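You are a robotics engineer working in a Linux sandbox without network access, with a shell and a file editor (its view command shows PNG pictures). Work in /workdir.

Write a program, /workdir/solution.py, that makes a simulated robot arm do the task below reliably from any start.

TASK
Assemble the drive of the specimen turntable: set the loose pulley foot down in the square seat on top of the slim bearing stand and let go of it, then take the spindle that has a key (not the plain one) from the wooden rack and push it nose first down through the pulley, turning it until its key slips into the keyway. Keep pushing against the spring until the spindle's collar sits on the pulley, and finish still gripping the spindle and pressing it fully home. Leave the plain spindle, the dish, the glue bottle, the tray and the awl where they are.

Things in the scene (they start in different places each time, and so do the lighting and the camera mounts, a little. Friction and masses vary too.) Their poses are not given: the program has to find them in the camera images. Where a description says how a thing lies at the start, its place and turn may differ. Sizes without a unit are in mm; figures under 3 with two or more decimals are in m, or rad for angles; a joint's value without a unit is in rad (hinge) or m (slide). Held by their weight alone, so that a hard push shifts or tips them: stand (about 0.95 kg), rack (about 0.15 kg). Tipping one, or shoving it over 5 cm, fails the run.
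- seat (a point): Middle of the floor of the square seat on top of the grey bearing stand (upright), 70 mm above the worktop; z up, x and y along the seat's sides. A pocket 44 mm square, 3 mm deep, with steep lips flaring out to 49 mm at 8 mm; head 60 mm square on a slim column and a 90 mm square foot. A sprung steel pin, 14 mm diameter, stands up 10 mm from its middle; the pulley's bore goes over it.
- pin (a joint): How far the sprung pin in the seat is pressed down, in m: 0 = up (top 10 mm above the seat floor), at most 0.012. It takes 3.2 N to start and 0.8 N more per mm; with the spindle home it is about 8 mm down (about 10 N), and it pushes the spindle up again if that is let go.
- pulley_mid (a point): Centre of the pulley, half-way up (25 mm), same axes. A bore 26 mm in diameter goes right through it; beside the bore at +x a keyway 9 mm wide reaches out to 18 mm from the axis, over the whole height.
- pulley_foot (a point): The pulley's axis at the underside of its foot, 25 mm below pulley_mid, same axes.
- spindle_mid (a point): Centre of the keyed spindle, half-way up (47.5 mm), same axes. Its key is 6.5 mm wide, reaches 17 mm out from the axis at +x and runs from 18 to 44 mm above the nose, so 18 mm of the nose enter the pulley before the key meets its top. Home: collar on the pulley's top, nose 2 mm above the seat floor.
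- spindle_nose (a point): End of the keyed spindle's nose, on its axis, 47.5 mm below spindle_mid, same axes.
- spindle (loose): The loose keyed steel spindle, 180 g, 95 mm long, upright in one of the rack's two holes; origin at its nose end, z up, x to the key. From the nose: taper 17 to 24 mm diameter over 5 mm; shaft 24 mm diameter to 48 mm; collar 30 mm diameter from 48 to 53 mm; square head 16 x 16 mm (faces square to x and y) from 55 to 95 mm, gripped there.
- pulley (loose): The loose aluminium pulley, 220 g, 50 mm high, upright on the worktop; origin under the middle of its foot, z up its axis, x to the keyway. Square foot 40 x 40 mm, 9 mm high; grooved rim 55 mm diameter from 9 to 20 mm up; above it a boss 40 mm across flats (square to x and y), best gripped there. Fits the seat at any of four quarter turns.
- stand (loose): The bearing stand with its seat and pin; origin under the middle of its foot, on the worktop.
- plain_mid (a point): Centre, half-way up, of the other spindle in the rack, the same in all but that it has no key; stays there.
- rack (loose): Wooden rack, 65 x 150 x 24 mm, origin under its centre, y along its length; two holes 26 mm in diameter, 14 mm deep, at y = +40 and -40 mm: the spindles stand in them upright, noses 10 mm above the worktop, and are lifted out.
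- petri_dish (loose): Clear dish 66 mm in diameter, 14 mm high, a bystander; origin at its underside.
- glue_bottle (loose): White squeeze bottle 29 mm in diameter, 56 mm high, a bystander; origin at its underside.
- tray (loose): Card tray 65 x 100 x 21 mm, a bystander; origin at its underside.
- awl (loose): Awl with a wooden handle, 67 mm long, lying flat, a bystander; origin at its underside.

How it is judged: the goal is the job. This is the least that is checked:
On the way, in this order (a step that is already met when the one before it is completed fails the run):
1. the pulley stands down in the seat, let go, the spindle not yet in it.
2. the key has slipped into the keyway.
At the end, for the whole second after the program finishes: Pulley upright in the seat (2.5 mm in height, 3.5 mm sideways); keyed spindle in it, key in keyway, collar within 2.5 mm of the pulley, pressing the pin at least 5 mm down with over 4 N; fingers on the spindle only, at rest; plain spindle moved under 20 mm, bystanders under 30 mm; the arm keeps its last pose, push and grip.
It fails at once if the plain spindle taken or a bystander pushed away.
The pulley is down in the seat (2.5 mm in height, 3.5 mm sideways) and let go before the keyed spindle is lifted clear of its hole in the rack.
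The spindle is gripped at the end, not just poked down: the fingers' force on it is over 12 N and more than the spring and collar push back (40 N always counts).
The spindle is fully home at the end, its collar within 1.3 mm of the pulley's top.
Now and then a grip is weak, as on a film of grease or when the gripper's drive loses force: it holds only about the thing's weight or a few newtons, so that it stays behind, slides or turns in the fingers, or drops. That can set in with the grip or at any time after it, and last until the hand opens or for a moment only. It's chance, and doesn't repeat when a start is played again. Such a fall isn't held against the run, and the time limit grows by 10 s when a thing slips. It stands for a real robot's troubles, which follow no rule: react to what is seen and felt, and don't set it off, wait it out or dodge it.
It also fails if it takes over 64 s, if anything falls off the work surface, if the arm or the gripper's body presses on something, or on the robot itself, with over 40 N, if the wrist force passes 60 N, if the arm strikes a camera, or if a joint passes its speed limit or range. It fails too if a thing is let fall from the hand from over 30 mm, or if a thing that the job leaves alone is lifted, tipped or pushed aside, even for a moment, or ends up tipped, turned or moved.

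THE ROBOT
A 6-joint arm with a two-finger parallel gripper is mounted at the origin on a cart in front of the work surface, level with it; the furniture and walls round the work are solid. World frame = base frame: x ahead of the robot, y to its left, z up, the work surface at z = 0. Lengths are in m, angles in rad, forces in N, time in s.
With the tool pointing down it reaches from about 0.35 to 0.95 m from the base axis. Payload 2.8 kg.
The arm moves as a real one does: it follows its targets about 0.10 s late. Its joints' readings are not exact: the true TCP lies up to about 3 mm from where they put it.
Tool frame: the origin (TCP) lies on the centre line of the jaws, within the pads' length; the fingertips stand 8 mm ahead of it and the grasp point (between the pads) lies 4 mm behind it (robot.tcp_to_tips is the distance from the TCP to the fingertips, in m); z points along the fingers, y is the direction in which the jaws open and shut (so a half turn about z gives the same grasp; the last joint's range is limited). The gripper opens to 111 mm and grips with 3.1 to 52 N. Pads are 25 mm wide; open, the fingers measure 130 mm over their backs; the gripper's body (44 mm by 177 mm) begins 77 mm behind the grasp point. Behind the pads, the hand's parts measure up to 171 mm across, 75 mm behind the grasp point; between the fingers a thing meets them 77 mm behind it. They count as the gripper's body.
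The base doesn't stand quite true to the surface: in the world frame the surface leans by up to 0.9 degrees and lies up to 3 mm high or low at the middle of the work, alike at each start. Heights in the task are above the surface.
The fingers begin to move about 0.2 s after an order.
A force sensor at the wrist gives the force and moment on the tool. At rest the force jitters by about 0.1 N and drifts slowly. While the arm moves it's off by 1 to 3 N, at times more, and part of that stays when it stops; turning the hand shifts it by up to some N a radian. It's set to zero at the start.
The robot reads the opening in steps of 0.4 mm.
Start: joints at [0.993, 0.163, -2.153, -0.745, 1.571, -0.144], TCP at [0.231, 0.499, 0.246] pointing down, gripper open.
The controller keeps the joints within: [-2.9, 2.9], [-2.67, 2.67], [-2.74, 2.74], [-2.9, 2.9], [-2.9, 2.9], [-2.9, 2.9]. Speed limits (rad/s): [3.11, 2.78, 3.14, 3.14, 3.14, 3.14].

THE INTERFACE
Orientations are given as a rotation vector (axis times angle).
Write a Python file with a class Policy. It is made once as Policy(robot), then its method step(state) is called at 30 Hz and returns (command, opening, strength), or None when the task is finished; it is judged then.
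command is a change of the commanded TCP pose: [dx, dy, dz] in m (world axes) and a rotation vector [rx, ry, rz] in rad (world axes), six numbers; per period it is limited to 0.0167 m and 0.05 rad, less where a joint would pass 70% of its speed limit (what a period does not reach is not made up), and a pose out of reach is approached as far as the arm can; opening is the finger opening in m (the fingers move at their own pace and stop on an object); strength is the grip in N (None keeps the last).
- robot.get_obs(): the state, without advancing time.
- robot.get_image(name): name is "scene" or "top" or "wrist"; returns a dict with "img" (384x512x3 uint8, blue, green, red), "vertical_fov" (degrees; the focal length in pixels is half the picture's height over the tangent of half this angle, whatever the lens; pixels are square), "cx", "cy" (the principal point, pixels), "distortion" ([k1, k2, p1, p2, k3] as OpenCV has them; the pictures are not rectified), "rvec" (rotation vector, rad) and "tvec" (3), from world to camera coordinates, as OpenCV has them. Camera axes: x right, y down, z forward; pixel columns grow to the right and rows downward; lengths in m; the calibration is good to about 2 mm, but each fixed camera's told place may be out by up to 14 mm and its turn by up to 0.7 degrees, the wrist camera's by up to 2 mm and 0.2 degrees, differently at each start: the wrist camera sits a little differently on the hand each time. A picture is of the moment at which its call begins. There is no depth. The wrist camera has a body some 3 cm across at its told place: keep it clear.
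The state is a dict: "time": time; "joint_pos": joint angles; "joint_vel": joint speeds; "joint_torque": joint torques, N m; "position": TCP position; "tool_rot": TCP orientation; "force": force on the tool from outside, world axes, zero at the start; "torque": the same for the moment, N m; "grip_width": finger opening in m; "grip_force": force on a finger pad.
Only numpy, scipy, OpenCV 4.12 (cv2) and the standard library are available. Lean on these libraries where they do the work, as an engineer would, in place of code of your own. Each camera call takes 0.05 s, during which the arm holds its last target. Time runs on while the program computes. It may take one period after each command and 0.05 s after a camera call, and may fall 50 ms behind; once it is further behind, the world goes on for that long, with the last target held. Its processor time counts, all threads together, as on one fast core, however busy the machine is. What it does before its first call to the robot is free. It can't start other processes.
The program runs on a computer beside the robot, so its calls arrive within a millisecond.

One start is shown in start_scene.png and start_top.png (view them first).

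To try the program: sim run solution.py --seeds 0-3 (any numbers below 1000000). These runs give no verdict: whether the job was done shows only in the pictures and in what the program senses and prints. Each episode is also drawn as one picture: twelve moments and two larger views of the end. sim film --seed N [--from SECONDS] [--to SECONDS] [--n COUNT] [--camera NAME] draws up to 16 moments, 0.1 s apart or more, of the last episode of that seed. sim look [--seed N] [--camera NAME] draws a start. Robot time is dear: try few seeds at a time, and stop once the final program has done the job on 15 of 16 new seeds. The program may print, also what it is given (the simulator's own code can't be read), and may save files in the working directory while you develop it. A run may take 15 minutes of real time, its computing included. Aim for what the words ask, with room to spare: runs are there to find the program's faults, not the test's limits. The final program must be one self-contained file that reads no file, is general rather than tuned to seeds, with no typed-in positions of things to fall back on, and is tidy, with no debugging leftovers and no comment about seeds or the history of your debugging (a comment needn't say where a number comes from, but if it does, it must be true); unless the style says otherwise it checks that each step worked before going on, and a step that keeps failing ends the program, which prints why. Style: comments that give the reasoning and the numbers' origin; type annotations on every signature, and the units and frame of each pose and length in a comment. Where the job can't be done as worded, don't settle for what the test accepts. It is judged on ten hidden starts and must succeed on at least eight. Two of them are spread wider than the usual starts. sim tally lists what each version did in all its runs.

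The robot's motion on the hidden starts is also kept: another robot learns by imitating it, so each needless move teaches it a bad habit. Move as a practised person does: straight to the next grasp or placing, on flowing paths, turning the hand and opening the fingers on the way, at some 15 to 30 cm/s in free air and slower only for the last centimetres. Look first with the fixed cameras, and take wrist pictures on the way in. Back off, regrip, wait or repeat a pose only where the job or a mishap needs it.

View /workdir/start_scene.png

View /workdir/start_top.png

```bash
cd /workdir; ls -la; sim --help; sim run --help; sim look --help; sim film --help; nproc; python3 -c "import cv2,scipy,numpy;print(cv2.__version__,scipy.__version__,numpy.__version__)"
```

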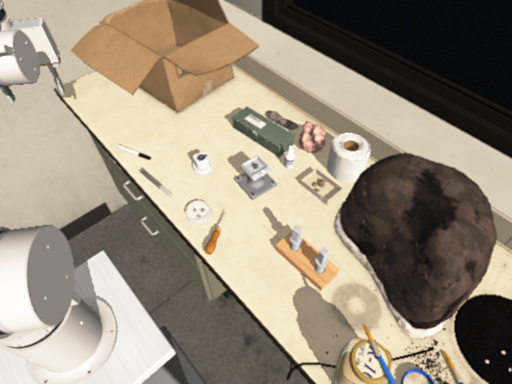

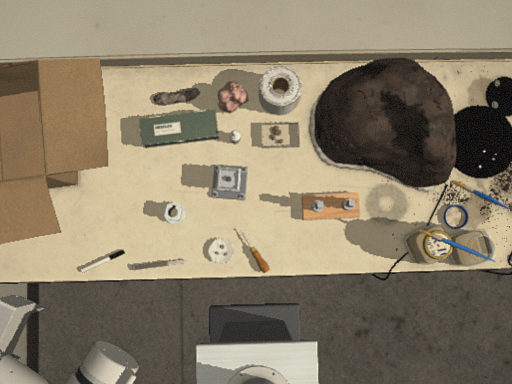

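```text
total 616
drwxr-xr-x  3 agent agent   4096 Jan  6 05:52 .
drwxr-xr-x 23 root  root    4096 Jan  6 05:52 ..
drwxr-xr-x  2 agent agent   4096 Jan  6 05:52 pics
-rw-r--r--  1 agent agent 281347 Jan  1  1970 start_scene.png
-rw-r--r--  1 agent agent 334186 Jan  1  1970 start_top.png
usage: sim [-h] {run,look,film,tally} ...

positional arguments:
  {run,look,film,tally}

options:
  -h, --help            show this help message and exit
usage: sim run [-h] [--seeds SEEDS] [--film] program

positional arguments:
  program

options:
  -h, --help     show this help message and exit
  --seeds SEEDS
  --film
usage: sim look [-h] [--seed SEED] [--camera CAMERA]

options:
  -h, --help       show this help message and exit
  --seed SEED
  --camera CAMERA
usage: sim film [-h] [--seed SEED] [--from START] [--to STOP] [--n N]
                [--camera CAMERA]

options:
  -h, --help       show this help message and exit
  --seed SEED
  --from START
  --to STOP
  --n N
  --camera CAMERA
4
4.12.0 1.16.1 2.3.5
```

```bash
cd /workdir; mkdir -p data; cat > grab.py <<'E'
import numpy as np, cv2, pickle, os, time
class Policy:
    def __init__(s, robot):
        s.r=robot
    def step(s, st):
        d={n:s.r.get_image(n) for n in ("scene","top","wrist")}
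        d['st']=st
        k=len([f for f in os.listdir('data') if f.startswith('start')])
        pickle.dump(d,open(f'data/start{k}.pkl','wb'))
        if k==0:
            print(st, s.r.tcp_to_tips, [a for a in dir(s.r) if not a.startswith('_')])
        for n in ("scene","top","wrist"):
            R=cv2.Rodrigues(np.array(d[n]['rvec']))[0]
            print(n,{a:b for a,b in d[n].items() if a!='img'}, -R.T@d[n]['tvec'])
        return None
E
time sim run grab.py --seeds 0-7; ls -la pics data; sim tally
```

```text
seed 0: ran (1.45 s)
  peaks (forces smoothed over 0.04 s; joint_speed as a share of its limit): {'wrist_N': 0.02, 'joint_speed': 0.0}
  printed:
    {'time': 0.0, 'joint_pos': array([ 0.99260436,  0.16307975, -2.15382712, -0.74449179,  1.57080283,
           -0.14440308]), 'joint_vel': array([ 1.11476715e-03, -5.74892610e-04, -1.91429875e-03, -8.83938933e-05,
           -1.81777568e-03, -2.23853046e-04]), 'joint_torque': array([-1.90696674e-01, -3.01403451e+01,  1.66107656e+01, -4.38517474e+00,
           -1.04945478e-02,  6.77708162e-03]), 'position': array([0.2309333 , 0.49868565, 0.2458378 ]), 'tool_rot': array([ 2.64688654e+00,  1.69098876e+00, -2.32118003e-03]), 'force': array([0., 0., 0.]), 'torque': array([-4.37935637e-05, -6.16189432e-04,  3.72739396e-04]), 'grip_force': 0.0, 'grip_width': 0.11113200000000001} 0.008 ['MotionError', 'get_image', 'get_obs', 'tcp_to_tips']
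    scene {'vertical_fov': 56.32970949330221, 'cx': 264.80120362772254, 'cy': 179.64143713205306, 'distortion': array([-0.01659252,  0.        ,  0.        ,  0.        ,  0.        ]), 'rvec': array([ 2.3253213 , -0.86751981,  0.25797079]), 'tvec': array([-0.40811281,  0.31162823,  0.77736341])} [ 0.17626418 -0.46821415  0.78591891]
    top {'vertical_fov': 40.948800358603705, 'cx': 257.086294441511, 'cy': 189.99159554548248, 'distortion': array([-0.05649146,  0.        ,  0.        ,  0.        ,  0.        ]), 'rvec': array([ 2.17406223, -2.18084185,  0.08937146]), 'tvec': array([0.02002356, 0.56320243, 1.33963948])} [0.44874051 0.01564818 1.38225141]
    wrist {'vertical_fov': 62.0158912664213, 'cx': 259.2053058262116, 'cy': 192.63920149033763, 'distortion': array([-0.05964105,  0.        ,  0.        ,  0.        ,  0.        ]), 'rvec': array([-2.80379427,  0.61822787,  0.08656204]), 'tvec': array([0.00369267, 0.49360206, 0.55518456])} [0.2602027  0.56950491 0.39980649]
seed 1: ran (1.45 s)
  peaks (forces smoothed over 0.04 s; joint_speed as a share of its limit): {'wrist_N': 0.02, 'joint_speed': 0.0}
  printed:
    scene {'vertical_fov': 56.32970949330221, 'cx': 264.80120362772254, 'cy': 179.64143713205306, 'distortion': array([-0.01659252,  0.        ,  0.        ,  0.        ,  0.        ]), 'rvec': array([ 2.32307671, -0.84708435,  0.28932781]), 'tvec': array([-0.42773567,  0.33264999,  0.74477864])} [ 0.19585706 -0.44747598  0.78084205]
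    top {'vertical_fov': 40.948800358603705, 'cx': 257.086294441511, 'cy': 189.99159554548248, 'distortion': array([-0.05649146,  0.        ,  0.        ,  0.        ,  0.        ]), 'rvec': array([ 2.16860533, -2.21041691,  0.06308046]), 'tvec': array([0.02066473, 0.51995715, 1.34258199])} [0.43853849 0.008013   1.37146953]
    wrist {'vertical_fov': 62.0158912664213, 'cx': 259.2053058262116, 'cy': 192.63920149033763, 'distortion': array([-0.05964105,  0.        ,  0.        ,  0.        ,  0.        ]), 'rvec': array([-2.80379427,  0.61822787,  0.08656204]), 'tvec': array([0.00369405, 0.49360245, 0.55518357])} [0.26020149 0.56950559 0.39980543]
seed 2: ran (1.45 s)
  peaks (forces smoothed over 0.04 s; joint_speed as a share of its limit): {'wrist_N': 0.02, 'joint_speed': 0.0}
  printed:
    scene {'vertical_fov': 56.32970949330221, 'cx': 264.80120362772254, 'cy': 179.64143713205306, 'distortion': array([-0.01659252,  0.        ,  0.        ,  0.        ,  0.        ]), 'rvec': array([ 2.33806207, -0.84040697,  0.28344236]), 'tvec': array([-0.41572704,  0.30169566,  0.77269794])} [ 0.16904108 -0.46207058  0.78665573]
    top {'vertical_fov': 40.948800358603705, 'cx': 257.086294441511, 'cy': 189.99159554548248, 'distortion': array([-0.05649146,  0.        ,  0.        ,  0.        ,  0.        ]), 'rvec': array([ 2.13938804, -2.20706048,  0.08212077]), 'tvec': array([0.02491982, 0.54980325, 1.36745434])} [ 0.43211756 -0.00346176  1.40929003]
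    wrist {'vertical_fov': 62.0158912664213, 'cx': 259.2053058262116, 'cy': 192.63920149033763, 'distortion': array([-0.05964105,  0.        ,  0.        ,  0.        ,  0.        ]), 'rvec': array([-2.80379427,  0.61822787,  0.08656204]), 'tvec': array([0.00369553, 0.49360335, 0.5551826 ])} [0.26020041 0.56950675 0.39980426]
seed 3: ran (1.45 s)
  peaks (forces smoothed over 0.04 s; joint_speed as a share of its limit): {'wrist_N': 0.02, 'joint_speed': 0.0}
  printed:
    scene {'vertical_fov': 56.32970949330221, 'cx': 264.80120362772254, 'cy': 179.64143713205306, 'distortion': array([-0.01659252,  0.        ,  0.        ,  0.        ,  0.        ]), 'rvec': array([ 2.35618243, -0.77354289,  0.29212961]), 'tvec': array([-0.42285852,  0.30174979,  0.7685178 ])} [ 0.1812346  -0.44860355  0.79144851]
    top {'vertical_fov': 40.948800358603705, 'cx': 257.086294441511, 'cy': 189.99159554548248, 'distortion': array([-0.05649146,  0.        ,  0.        ,  0.        ,  0.        ]), 'rvec': array([ 2.17267707, -2.19947564,  0.07197581]), 'tvec': array([0.0052071 , 0.54014883, 1.36902572])} [ 0.44638392 -0.0033674   1.40240841]
    wrist {'vertical_fov': 62.0158912664213, 'cx': 259.2053058262116, 'cy': 192.63920149033763, 'distortion': array([-0.05964105,  0.        ,  0.        ,  0.        ,  0.        ]), 'rvec': array([-2.80379427,  0.61822787,  0.08656204]), 'tvec': array([0.00369348, 0.49360284, 0.55518408])} [0.26020223 0.56950581 0.39980582]
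seed 4: ran (1.45 s)
  peaks (forces smoothed over 0.04 s; joint_speed as a share of its limit): {'wrist_N': 0.02, 'joint_speed': 0.0}
  printed:
    scene {'vertical_fov': 56.32970949330221, 'cx': 264.80120362772254, 'cy': 179.64143713205306, 'distortion': array([-0.01659252,  0.        ,  0.        ,  0.        ,  0.        ]), 'rvec': array([ 2.36270439, -0.86066844,  0.27842297]), 'tvec': array([-0.4189272 ,  0.31781659,  0.77974573])} [ 0.18701027 -0.44027894  0.80974836]
    top {'vertical_fov': 40.948800358603705, 'cx': 257.086294441511, 'cy': 189.99159554548248, 'distortion': array([-0.05649146,  0.        ,  0.        ,  0.        ,  0.        ]), 'rvec': array([ 2.13690646, -2.21975098,  0.09743695]), 'tvec': array([0.01999079, 0.55786963, 1.32136169])} [0.44231534 0.00508099 1.36453149]
    wrist {'vertical_fov': 62.0158912664213, 'cx': 259.2053058262116, 'cy': 192.63920149033763, 'distortion': array([-0.05964105,  0.        ,  0.        ,  0.        ,  0.        ]), 'rvec': array([-2.80379427,  0.61822787,  0.08656204]), 'tvec': array([0.00369417, 0.49360211, 0.55518341])} [0.26020123 0.56950531 0.39980538]
seed 5: ran (1.45 s)
  peaks (forces smoothed over 0.04 s; joint_speed as a share of its limit): {'wrist_N': 0.02, 'joint_speed': 0.0}
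  printed:
    scene {'vertical_fov': 56.32970949330221, 'cx': 264.80120362772254, 'cy': 179.64143713205306, 'distortion': array([-0.01659252,  0.        ,  0.        ,  0.        ,  0.        ]), 'rvec': array([ 2.30464469, -0.87657433,  0.29738733]), 'tvec': array([-0.41463983,  0.35277709,  0.73668328])} [ 0.18696858 -0.43549059  0.78388189]
    top {'vertical_fov': 40.948800358603705, 'cx': 257.086294441511, 'cy': 189.99159554548248, 'distortion': array([-0.05649146,  0.        ,  0.        ,  0.        ,  0.        ]), 'rvec': array([ 2.14568775, -2.20059241,  0.10220843]), 'tvec': array([0.01585586, 0.5484471 , 1.35156833])} [0.41950005 0.00370933 1.39706425]
    wrist {'vertical_fov': 62.0158912664213, 'cx': 259.2053058262116, 'cy': 192.63920149033763, 'distortion': array([-0.05964105,  0.        ,  0.        ,  0.        ,  0.        ]), 'rvec': array([-2.80379427,  0.61822787,  0.08656204]), 'tvec': array([0.00369462, 0.49360321, 0.55518327])} [0.26020124 0.56950642 0.39980494]
seed 6: ran (1.45 s)
  peaks (forces smoothed over 0.04 s; joint_speed as a share of its limit): {'wrist_N': 0.02, 'joint_speed': 0.0}
  printed:
    scene {'vertical_fov': 56.32970949330221, 'cx': 264.80120362772254, 'cy': 179.64143713205306, 'distortion': array([-0.01659252,  0.        ,  0.        ,  0.        ,  0.        ]), 'rvec': array([ 2.33475645, -0.86326703,  0.27754233]), 'tvec': array([-0.41452825,  0.34991026,  0.76713711])} [ 0.19606154 -0.43368362  0.81009172]
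    top {'vertical_fov': 40.948800358603705, 'cx': 257.086294441511, 'cy': 189.99159554548248, 'distortion': array([-0.05649146,  0.        ,  0.        ,  0.        ,  0.        ]), 'rvec': array([ 2.20741131, -2.14882842,  0.08569806]), 'tvec': array([-0.02184069,  0.53634347,  1.36444622])} [ 0.42379374 -0.01303895  1.40359669]
    wrist {'vertical_fov': 62.0158912664213, 'cx': 259.2053058262116, 'cy': 192.63920149033763, 'distortion': array([-0.05964105,  0.        ,  0.        ,  0.        ,  0.        ]), 'rvec': array([-2.80379427,  0.61822787,  0.08656204]), 'tvec': array([0.00369384, 0.49360261, 0.55518376])} [0.26020178 0.56950568 0.39980558]
seed 7: ran (1.45 s)
  peaks (forces smoothed over 0.04 s; joint_speed as a share of its limit): {'wrist_N': 0.02, 'joint_speed': 0.0}
  printed:
    scene {'vertical_fov': 56.32970949330221, 'cx': 264.80120362772254, 'cy': 179.64143713205306, 'distortion': array([-0.01659252,  0.        ,  0.        ,  0.        ,  0.        ]), 'rvec': array([ 2.28503143, -0.90434269,  0.30408315]), 'tvec': array([-0.408173  ,  0.34037693,  0.74526873])} [ 0.16013081 -0.45491434  0.77800912]
    top {'vertical_fov': 40.948800358603705, 'cx': 257.086294441511, 'cy': 189.99159554548248, 'distortion': array([-0.05649146,  0.        ,  0.        ,  0.        ,  0.        ]), 'rvec': array([ 2.18251949, -2.20719883,  0.10682601]), 'tvec': array([-0.01344915,  0.53782322,  1.33420545])} [0.4378379  0.01271458 1.37028289]
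    wrist {'vertical_fov': 62.0158912664213, 'cx': 259.2053058262116, 'cy': 192.63920149033763, 'distortion': array([-0.05964105,  0.        ,  0.        ,  0.        ,  0.        ]), 'rvec': array([-2.80379427,  0.61822787,  0.08656204]), 'tvec': array([0.00369511, 0.49360291, 0.55518284])} [0.26020064 0.56950626 0.39980461]
8 run
data:
total 13864
drwxr-xr-x 2 agent agent    4096 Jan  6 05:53 .
drwxr-xr-x 4 agent agent    4096 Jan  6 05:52 ..
-rw-r--r-- 1 agent agent 1771106 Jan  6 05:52 start0.pkl
-rw-r--r-- 1 agent agent 1771106 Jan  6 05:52 start1.pkl
-rw-r--r-- 1 agent agent 1771106 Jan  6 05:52 start2.pkl
-rw-r--r-- 1 agent agent 1771106 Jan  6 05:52 start3.pkl
-rw-r--r-- 1 agent agent 1771106 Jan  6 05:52 start4.pkl
-rw-r--r-- 1 agent agent 1771106 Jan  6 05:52 start5.pkl
-rw-r--r-- 1 agent agent 1771106 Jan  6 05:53 start6.pkl
-rw-r--r-- 1 agent agent 1771106 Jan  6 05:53 start7.pkl

pics:
total 8
drwxr-xr-x 2 agent agent 4096 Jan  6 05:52 .
drwxr-xr-x 4 agent agent 4096 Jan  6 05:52 ..
version 1, grab.py: 8 runs, on seeds 0-7; peak wrist force 0 N, highest fall 0 mm, largest shift of a thing to be left alone 0 mm
The program as it stands hasn't run.

real	0m28.422s
user	0m0.054s
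sys	0m0.027s
```

```bash
cd /workdir; cat > v1.py <<'E'
import pickle,cv2,numpy as np
D=[pickle.load(open(f'data/start{k}.pkl','rb')) for k in range(8)]
t=[cv2.resize(d['top']['img'][60:300,100:420],None,fx=2.4,fy=2.4,interpolation=cv2.INTER_CUBIC) for d in D]
cv2.imwrite('a.png',np.vstack([np.hstack(t[i:i+2]) for i in (0,2)]))
cv2.imwrite('b.png',np.vstack([np.hstack(t[i:i+2]) for i in (4,6)]))
t=[cv2.resize(d['scene']['img'][90:330,120:400],None,fx=2.4,fy=2.4,interpolation=cv2.INTER_CUBIC) for d in D]
cv2.imwrite('c.png',np.vstack([np.hstack(t[i:i+2]) for i in (0,2)]))
cv2.imwrite('d.png',D[0]['wrist']['img'])
from scipy.spatial.transform import Rotation as Ro
d=D[0];R=cv2.Rodrigues(d['wrist']['rvec'])[0];C=-R.T@d['wrist']['tvec'];T=Ro.from_rotvec(d['st']['tool_rot']).as_matrix()
print(T.T@(C-d['st']['position']),T.T@R.T,T)
E
python3 v1.py
```

View /workdir/a.png

View /workdir/b.png

View /workdir/c.png

View /workdir/d.png

```text
[ 0.07631564 -0.00324457 -0.1540903 ] [[-3.33873790e-04 -9.62650105e-01 -2.70748340e-01]
 [ 9.99999899e-01 -2.39628153e-04 -3.81149851e-04]
 [ 3.02035019e-04 -2.70748440e-01  9.62650087e-01]] [[ 4.20311061e-01  9.07379645e-01 -8.90110323e-04]
 [ 9.07378669e-01 -4.20311935e-01 -1.35207048e-03]
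 [-1.60096522e-03 -2.39376943e-04 -9.99998690e-01]]
```

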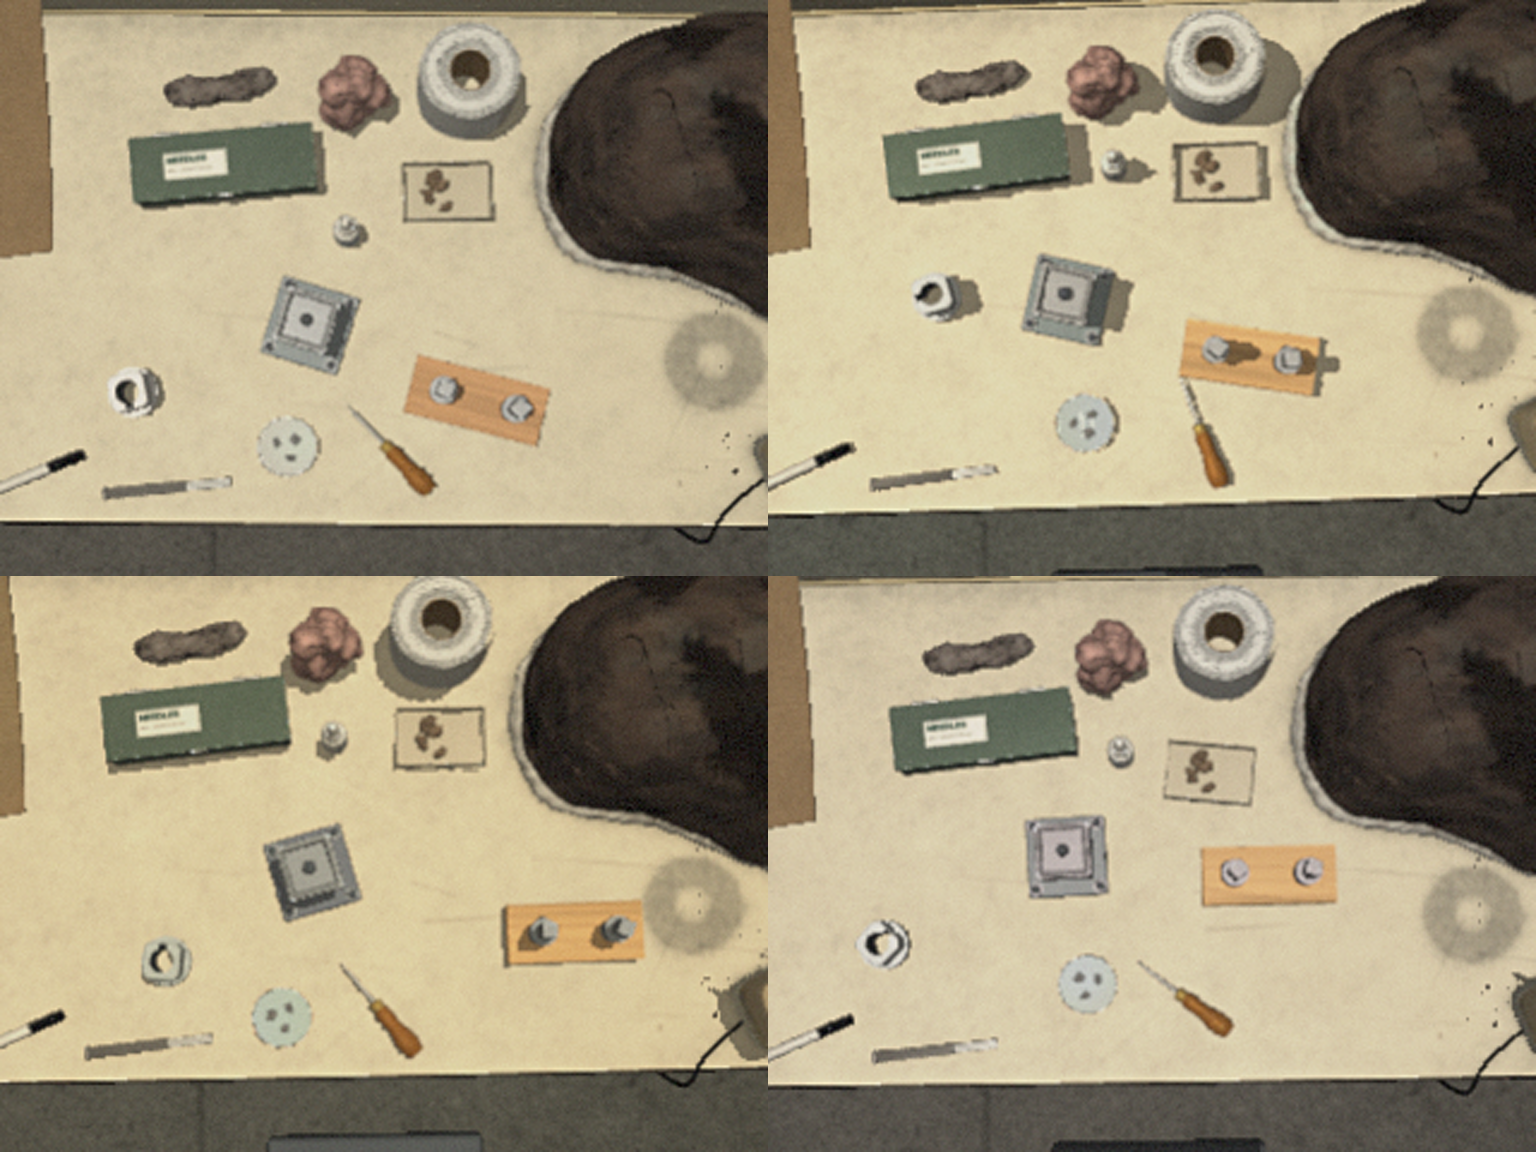

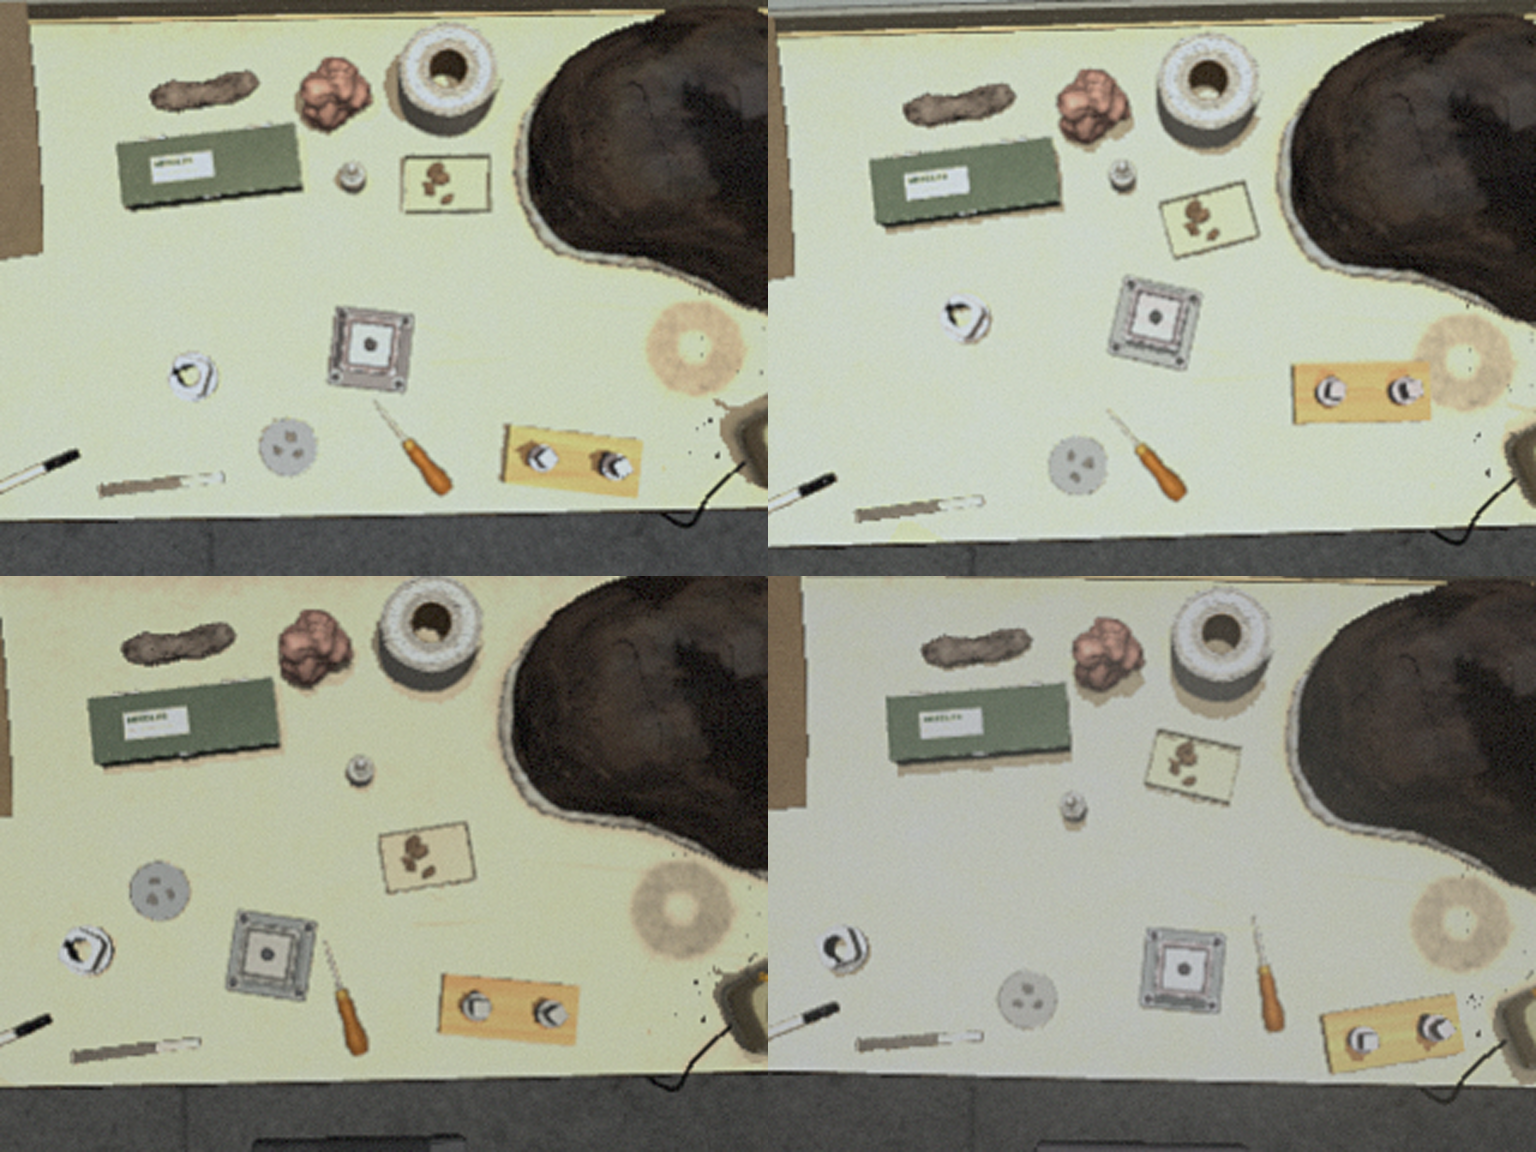

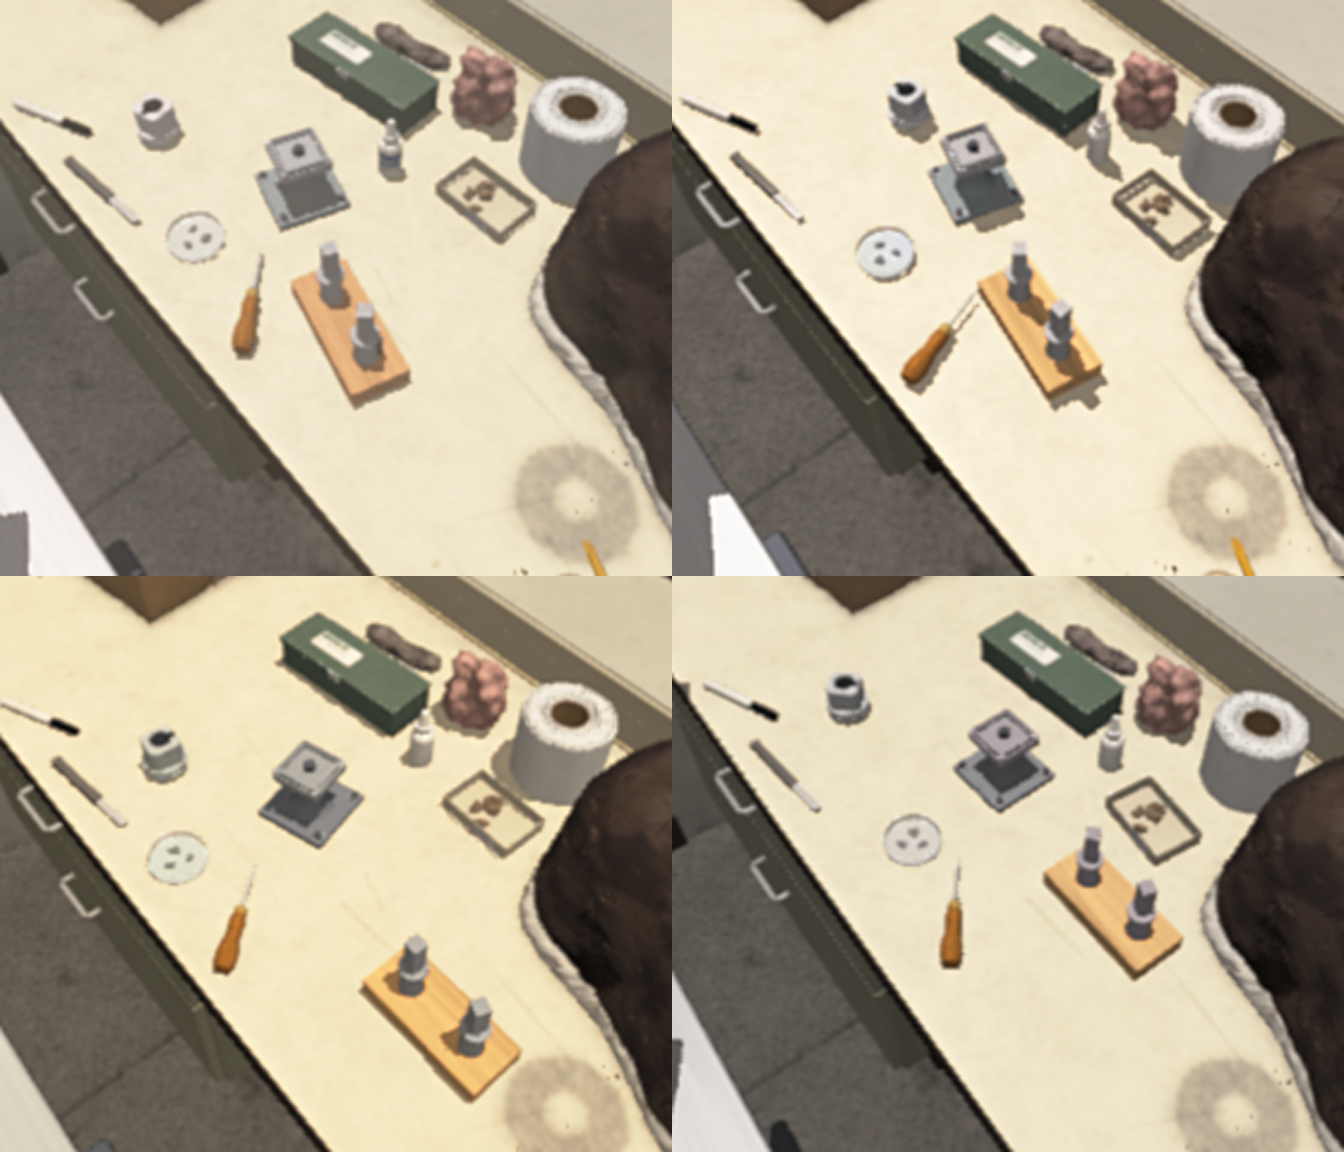

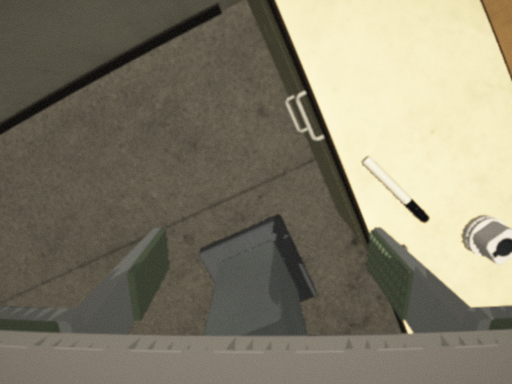

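```bash
cd /workdir; cat > fly.py <<'E'
import numpy as np, cv2, pickle, os
from scipy.spatial.transform import Rotation as Ro
def back(im,u,v,z):
    f=192/np.tan(np.radians(im['vertical_fov'])/2);K=np.array([[f,0,im['cx']],[0,f,im['cy']],[0,0,1]])
    p=cv2.undistortPoints(np.array([[[u,v]]],float),K,im['distortion'])[0,0]
    R=cv2.Rodrigues(im['rvec'])[0];C=-R.T@im['tvec'];d=R.T@[*p,1];return C+d*(z-C[2])/d[2]
PIX={0:[(132,392),(307,320),(477,400)],4:[(190,375),(370,344),(572,460)],7:[(843-768,947-576),(1184-768,969-576),(1393-768,1034-576)]}
def down(y): return Ro.from_euler('z',y)*Ro.from_euler('x',np.pi)
class Policy:
    def __init__(s, robot):
        s.r=robot; s.g=s.run(); s.log=[]
    def step(s, st):
        s.st=st
        return next(s.g,None)
    def snap(s,tag):
        st=s.r.get_obs(); s.log.append(dict(tag=tag,st=st,im=s.r.get_image('wrist')))
    def go(s,p,y,op=0.08,tag='',every=12):
        p0=s.p.copy();R0=s.R;rv=(down(y)*R0.inv()).as_rotvec();n=int(30*max(np.linalg.norm(p-p0)/0.18,np.linalg.norm(rv)/0.9,0.5));l=0
        for i in range(1,n+1):
            a=i/n;a=a*a*(3-2*a)
            if i%every==0:s.snap(tag+'_mv')
            yield np.r_[(p-p0)*(a-l),rv*(a-l)],op,20
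            l=a
        s.p=p;s.R=down(y)
        for i in range(8): yield np.zeros(6),op,20
        s.snap(tag)
    def run(s):
        top=s.r.get_image('top');sc=s.r.get_image('scene')
        k=min(PIX,key=lambda k:np.abs(pickle.load(open(f'data/start{k}.pkl','rb'))['top']['tvec']-top['tvec']).sum())
        P,S,K=[back(top,100+u/2.4,60+v/2.4,z) for (u,v),z in zip(PIX[k],(.05,.07,.024))]
        s.p=s.st['position'].copy();s.R=Ro.from_rotvec(s.st['tool_rot'])
        w=lambda A,z,dx=0,dy=0:np.array([A[0]+dx,A[1]+dy,z])
        yield from s.go(w(P,.14),0.3,tag='p')
        yield from s.go(w(P,.075),0.3,tag='p')
        yield from s.go(w(S,.15,0,.06),0,tag='s')
        yield from s.go(w(S,.12),0,tag='s')
        yield from s.go(w(K,.16,0,.08),0,.05,tag='k')
        yield from s.go(w(K,.14,0,0),0,.05,tag='k')
        yield from s.go(w(K,.14,0,-.04),-1.2,.0,tag='k')
        pickle.dump(dict(log=s.log,top=top,scene=sc,P=P,S=S,K=K),open(f'data/fly{k}.pkl','wb'))
        print(P,S,K,s.p,s.st['position'],s.st['joint_pos'])
E
sim run fly.py --seeds 0; sim run fly.py --seeds 4;  sim run fly.py --seeds 7
cat > v2.py <<'E'
import pickle,cv2,numpy as np,sys
for k in (0,4,7):
    L=pickle.load(open(f'data/fly{k}.pkl','rb'))['log']
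    print([l['tag'] for l in L])
    t=[l['im']['img'] for l in L if 'mv' not in l['tag']]+[L[3]['im']['img'],L[-6]['im']['img']]
    cv2.imwrite(f'f{k}.png',np.vstack([np.hstack(t[i:i+3]) for i in (0,3,6)]))
E
python3 v2.py
```

View /workdir/f0.png

View /workdir/f7.png

```text
seed 0: ran (10.7 s)
  peaks (forces smoothed over 0.04 s; joint_speed as a share of its limit): {'wrist_N': 1.38, 'joint_speed': 0.4}
  printed:
    [0.47512202 0.28322635 0.05      ] [0.5510136  0.09289025 0.07      ] [ 0.46586311 -0.09126842  0.024     ] [ 0.46586311 -0.13126842  0.14      ] [ 0.4670269  -0.13049414  0.14167309] [-0.43671989  0.32441417 -2.45111874 -1.20952487  1.57147374  0.76170851]
seed 0 drawn, picture: /workdir/pics/film_9_0.png
1 run
seed 4: ran (10.73 s)
  peaks (forces smoothed over 0.04 s; joint_speed as a share of its limit): {'wrist_N': 1.4, 'joint_speed': 0.4}
  printed:
    [0.48037796 0.26300988 0.05      ] [0.5485874  0.07292684 0.07      ] [ 0.45838111 -0.10593991  0.024     ] [ 0.45838111 -0.14593991  0.14      ] [ 0.45953608 -0.14530515  0.14171197] [-0.47130672  0.3203221  -2.45945945 -1.213908    1.57101709  0.72710811]
seed 4 drawn, picture: /workdir/pics/film_10_4.png
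1 run
seed 7: ran (11.72 s)
  peaks (forces smoothed over 0.04 s; joint_speed as a share of its limit): {'wrist_N': 1.38, 'joint_speed': 0.41}
  printed:
    [0.47563275 0.30428991 0.05      ] [ 0.44800153 -0.05832722  0.07      ] [ 0.37450502 -0.28857702  0.024     ] [ 0.37450502 -0.32857702  0.14      ] [ 0.37569278 -0.32830822  0.14170166] [-0.87792023  0.34372773 -2.41187762 -1.19004357  1.57175574  0.32061599]
seed 7 drawn, picture: /workdir/pics/film_11_7.png
1 run
['p_mv', 'p_mv', 'p_mv', 'p_mv', 'p', 'p_mv', 'p', 's_mv', 's_mv', 's', 's_mv', 's', 'k_mv', 'k', 'k_mv', 'k', 'k_mv', 'k_mv', 'k_mv', 'k']
Traceback (most recent call last):
  File "/workdir/v2.py", line 3, in <module>
    L=pickle.load(open(f'data/fly{k}.pkl','rb'))['log']
                  ~~~~^^^^^^^^^^^^^^^^^^^^^^^^^
FileNotFoundError: [Errno 2] No such file or directory: 'data/fly4.pkl'
```

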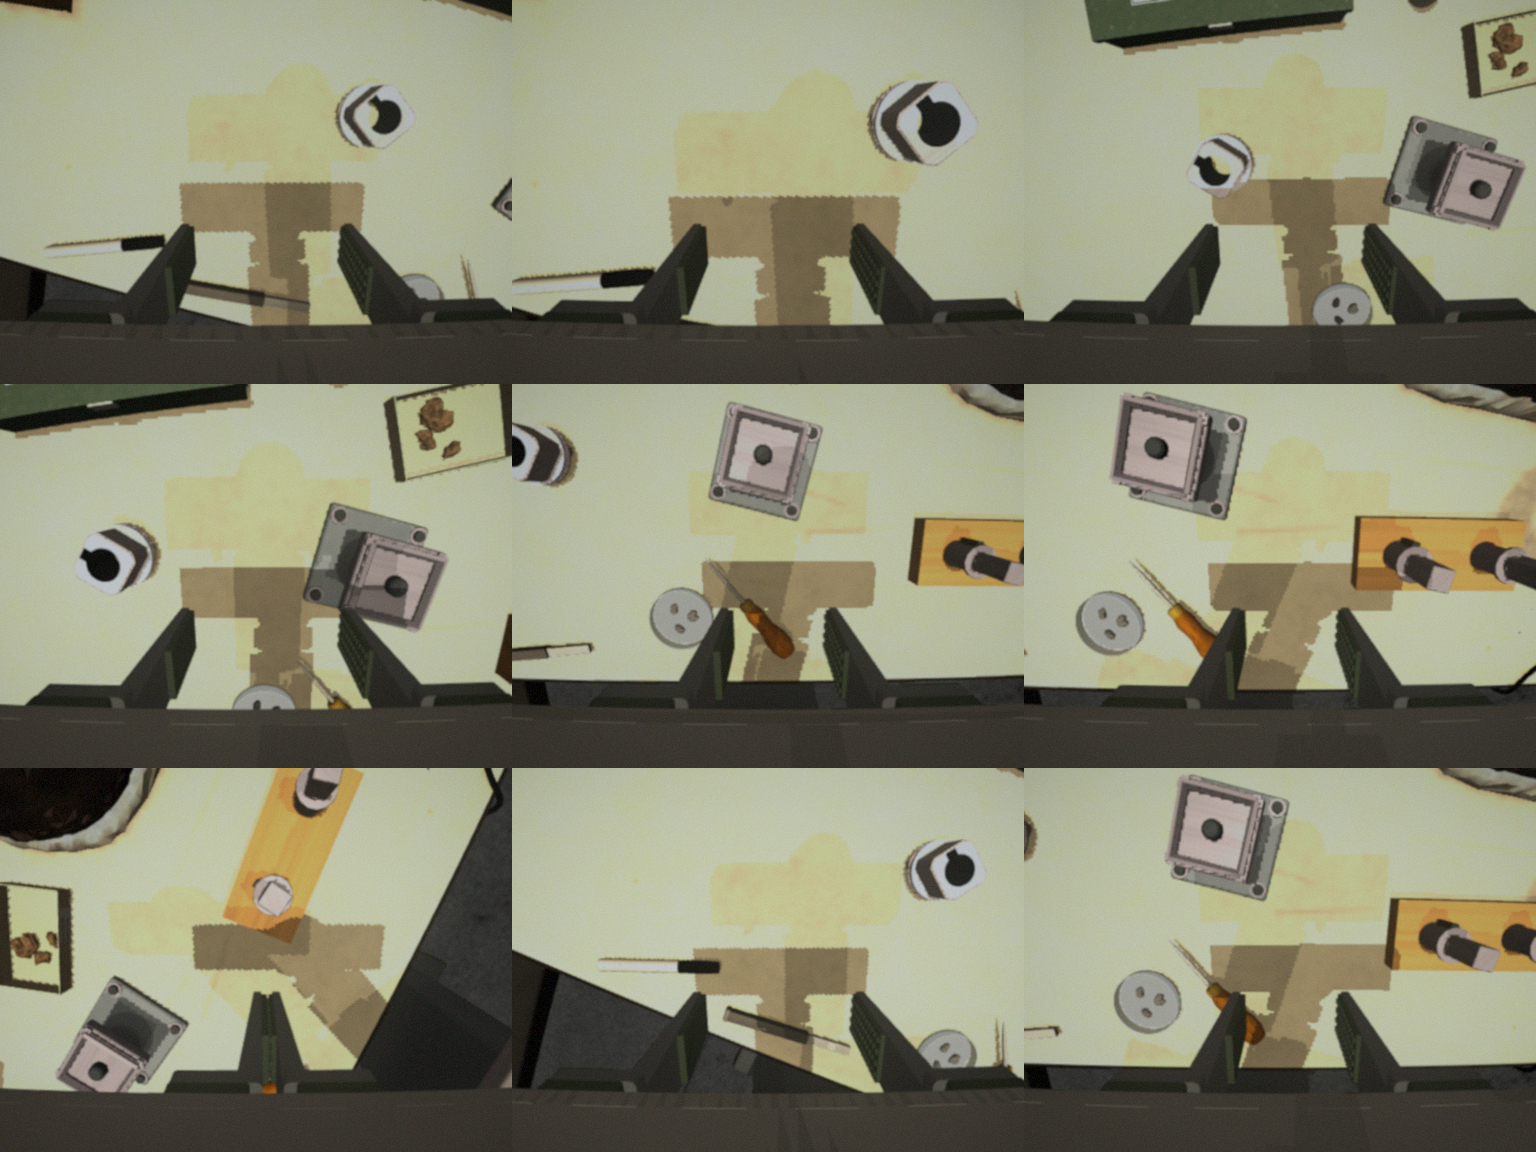

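```text
The path /workdir/f7.png does not exist. Please provide a valid path.
```

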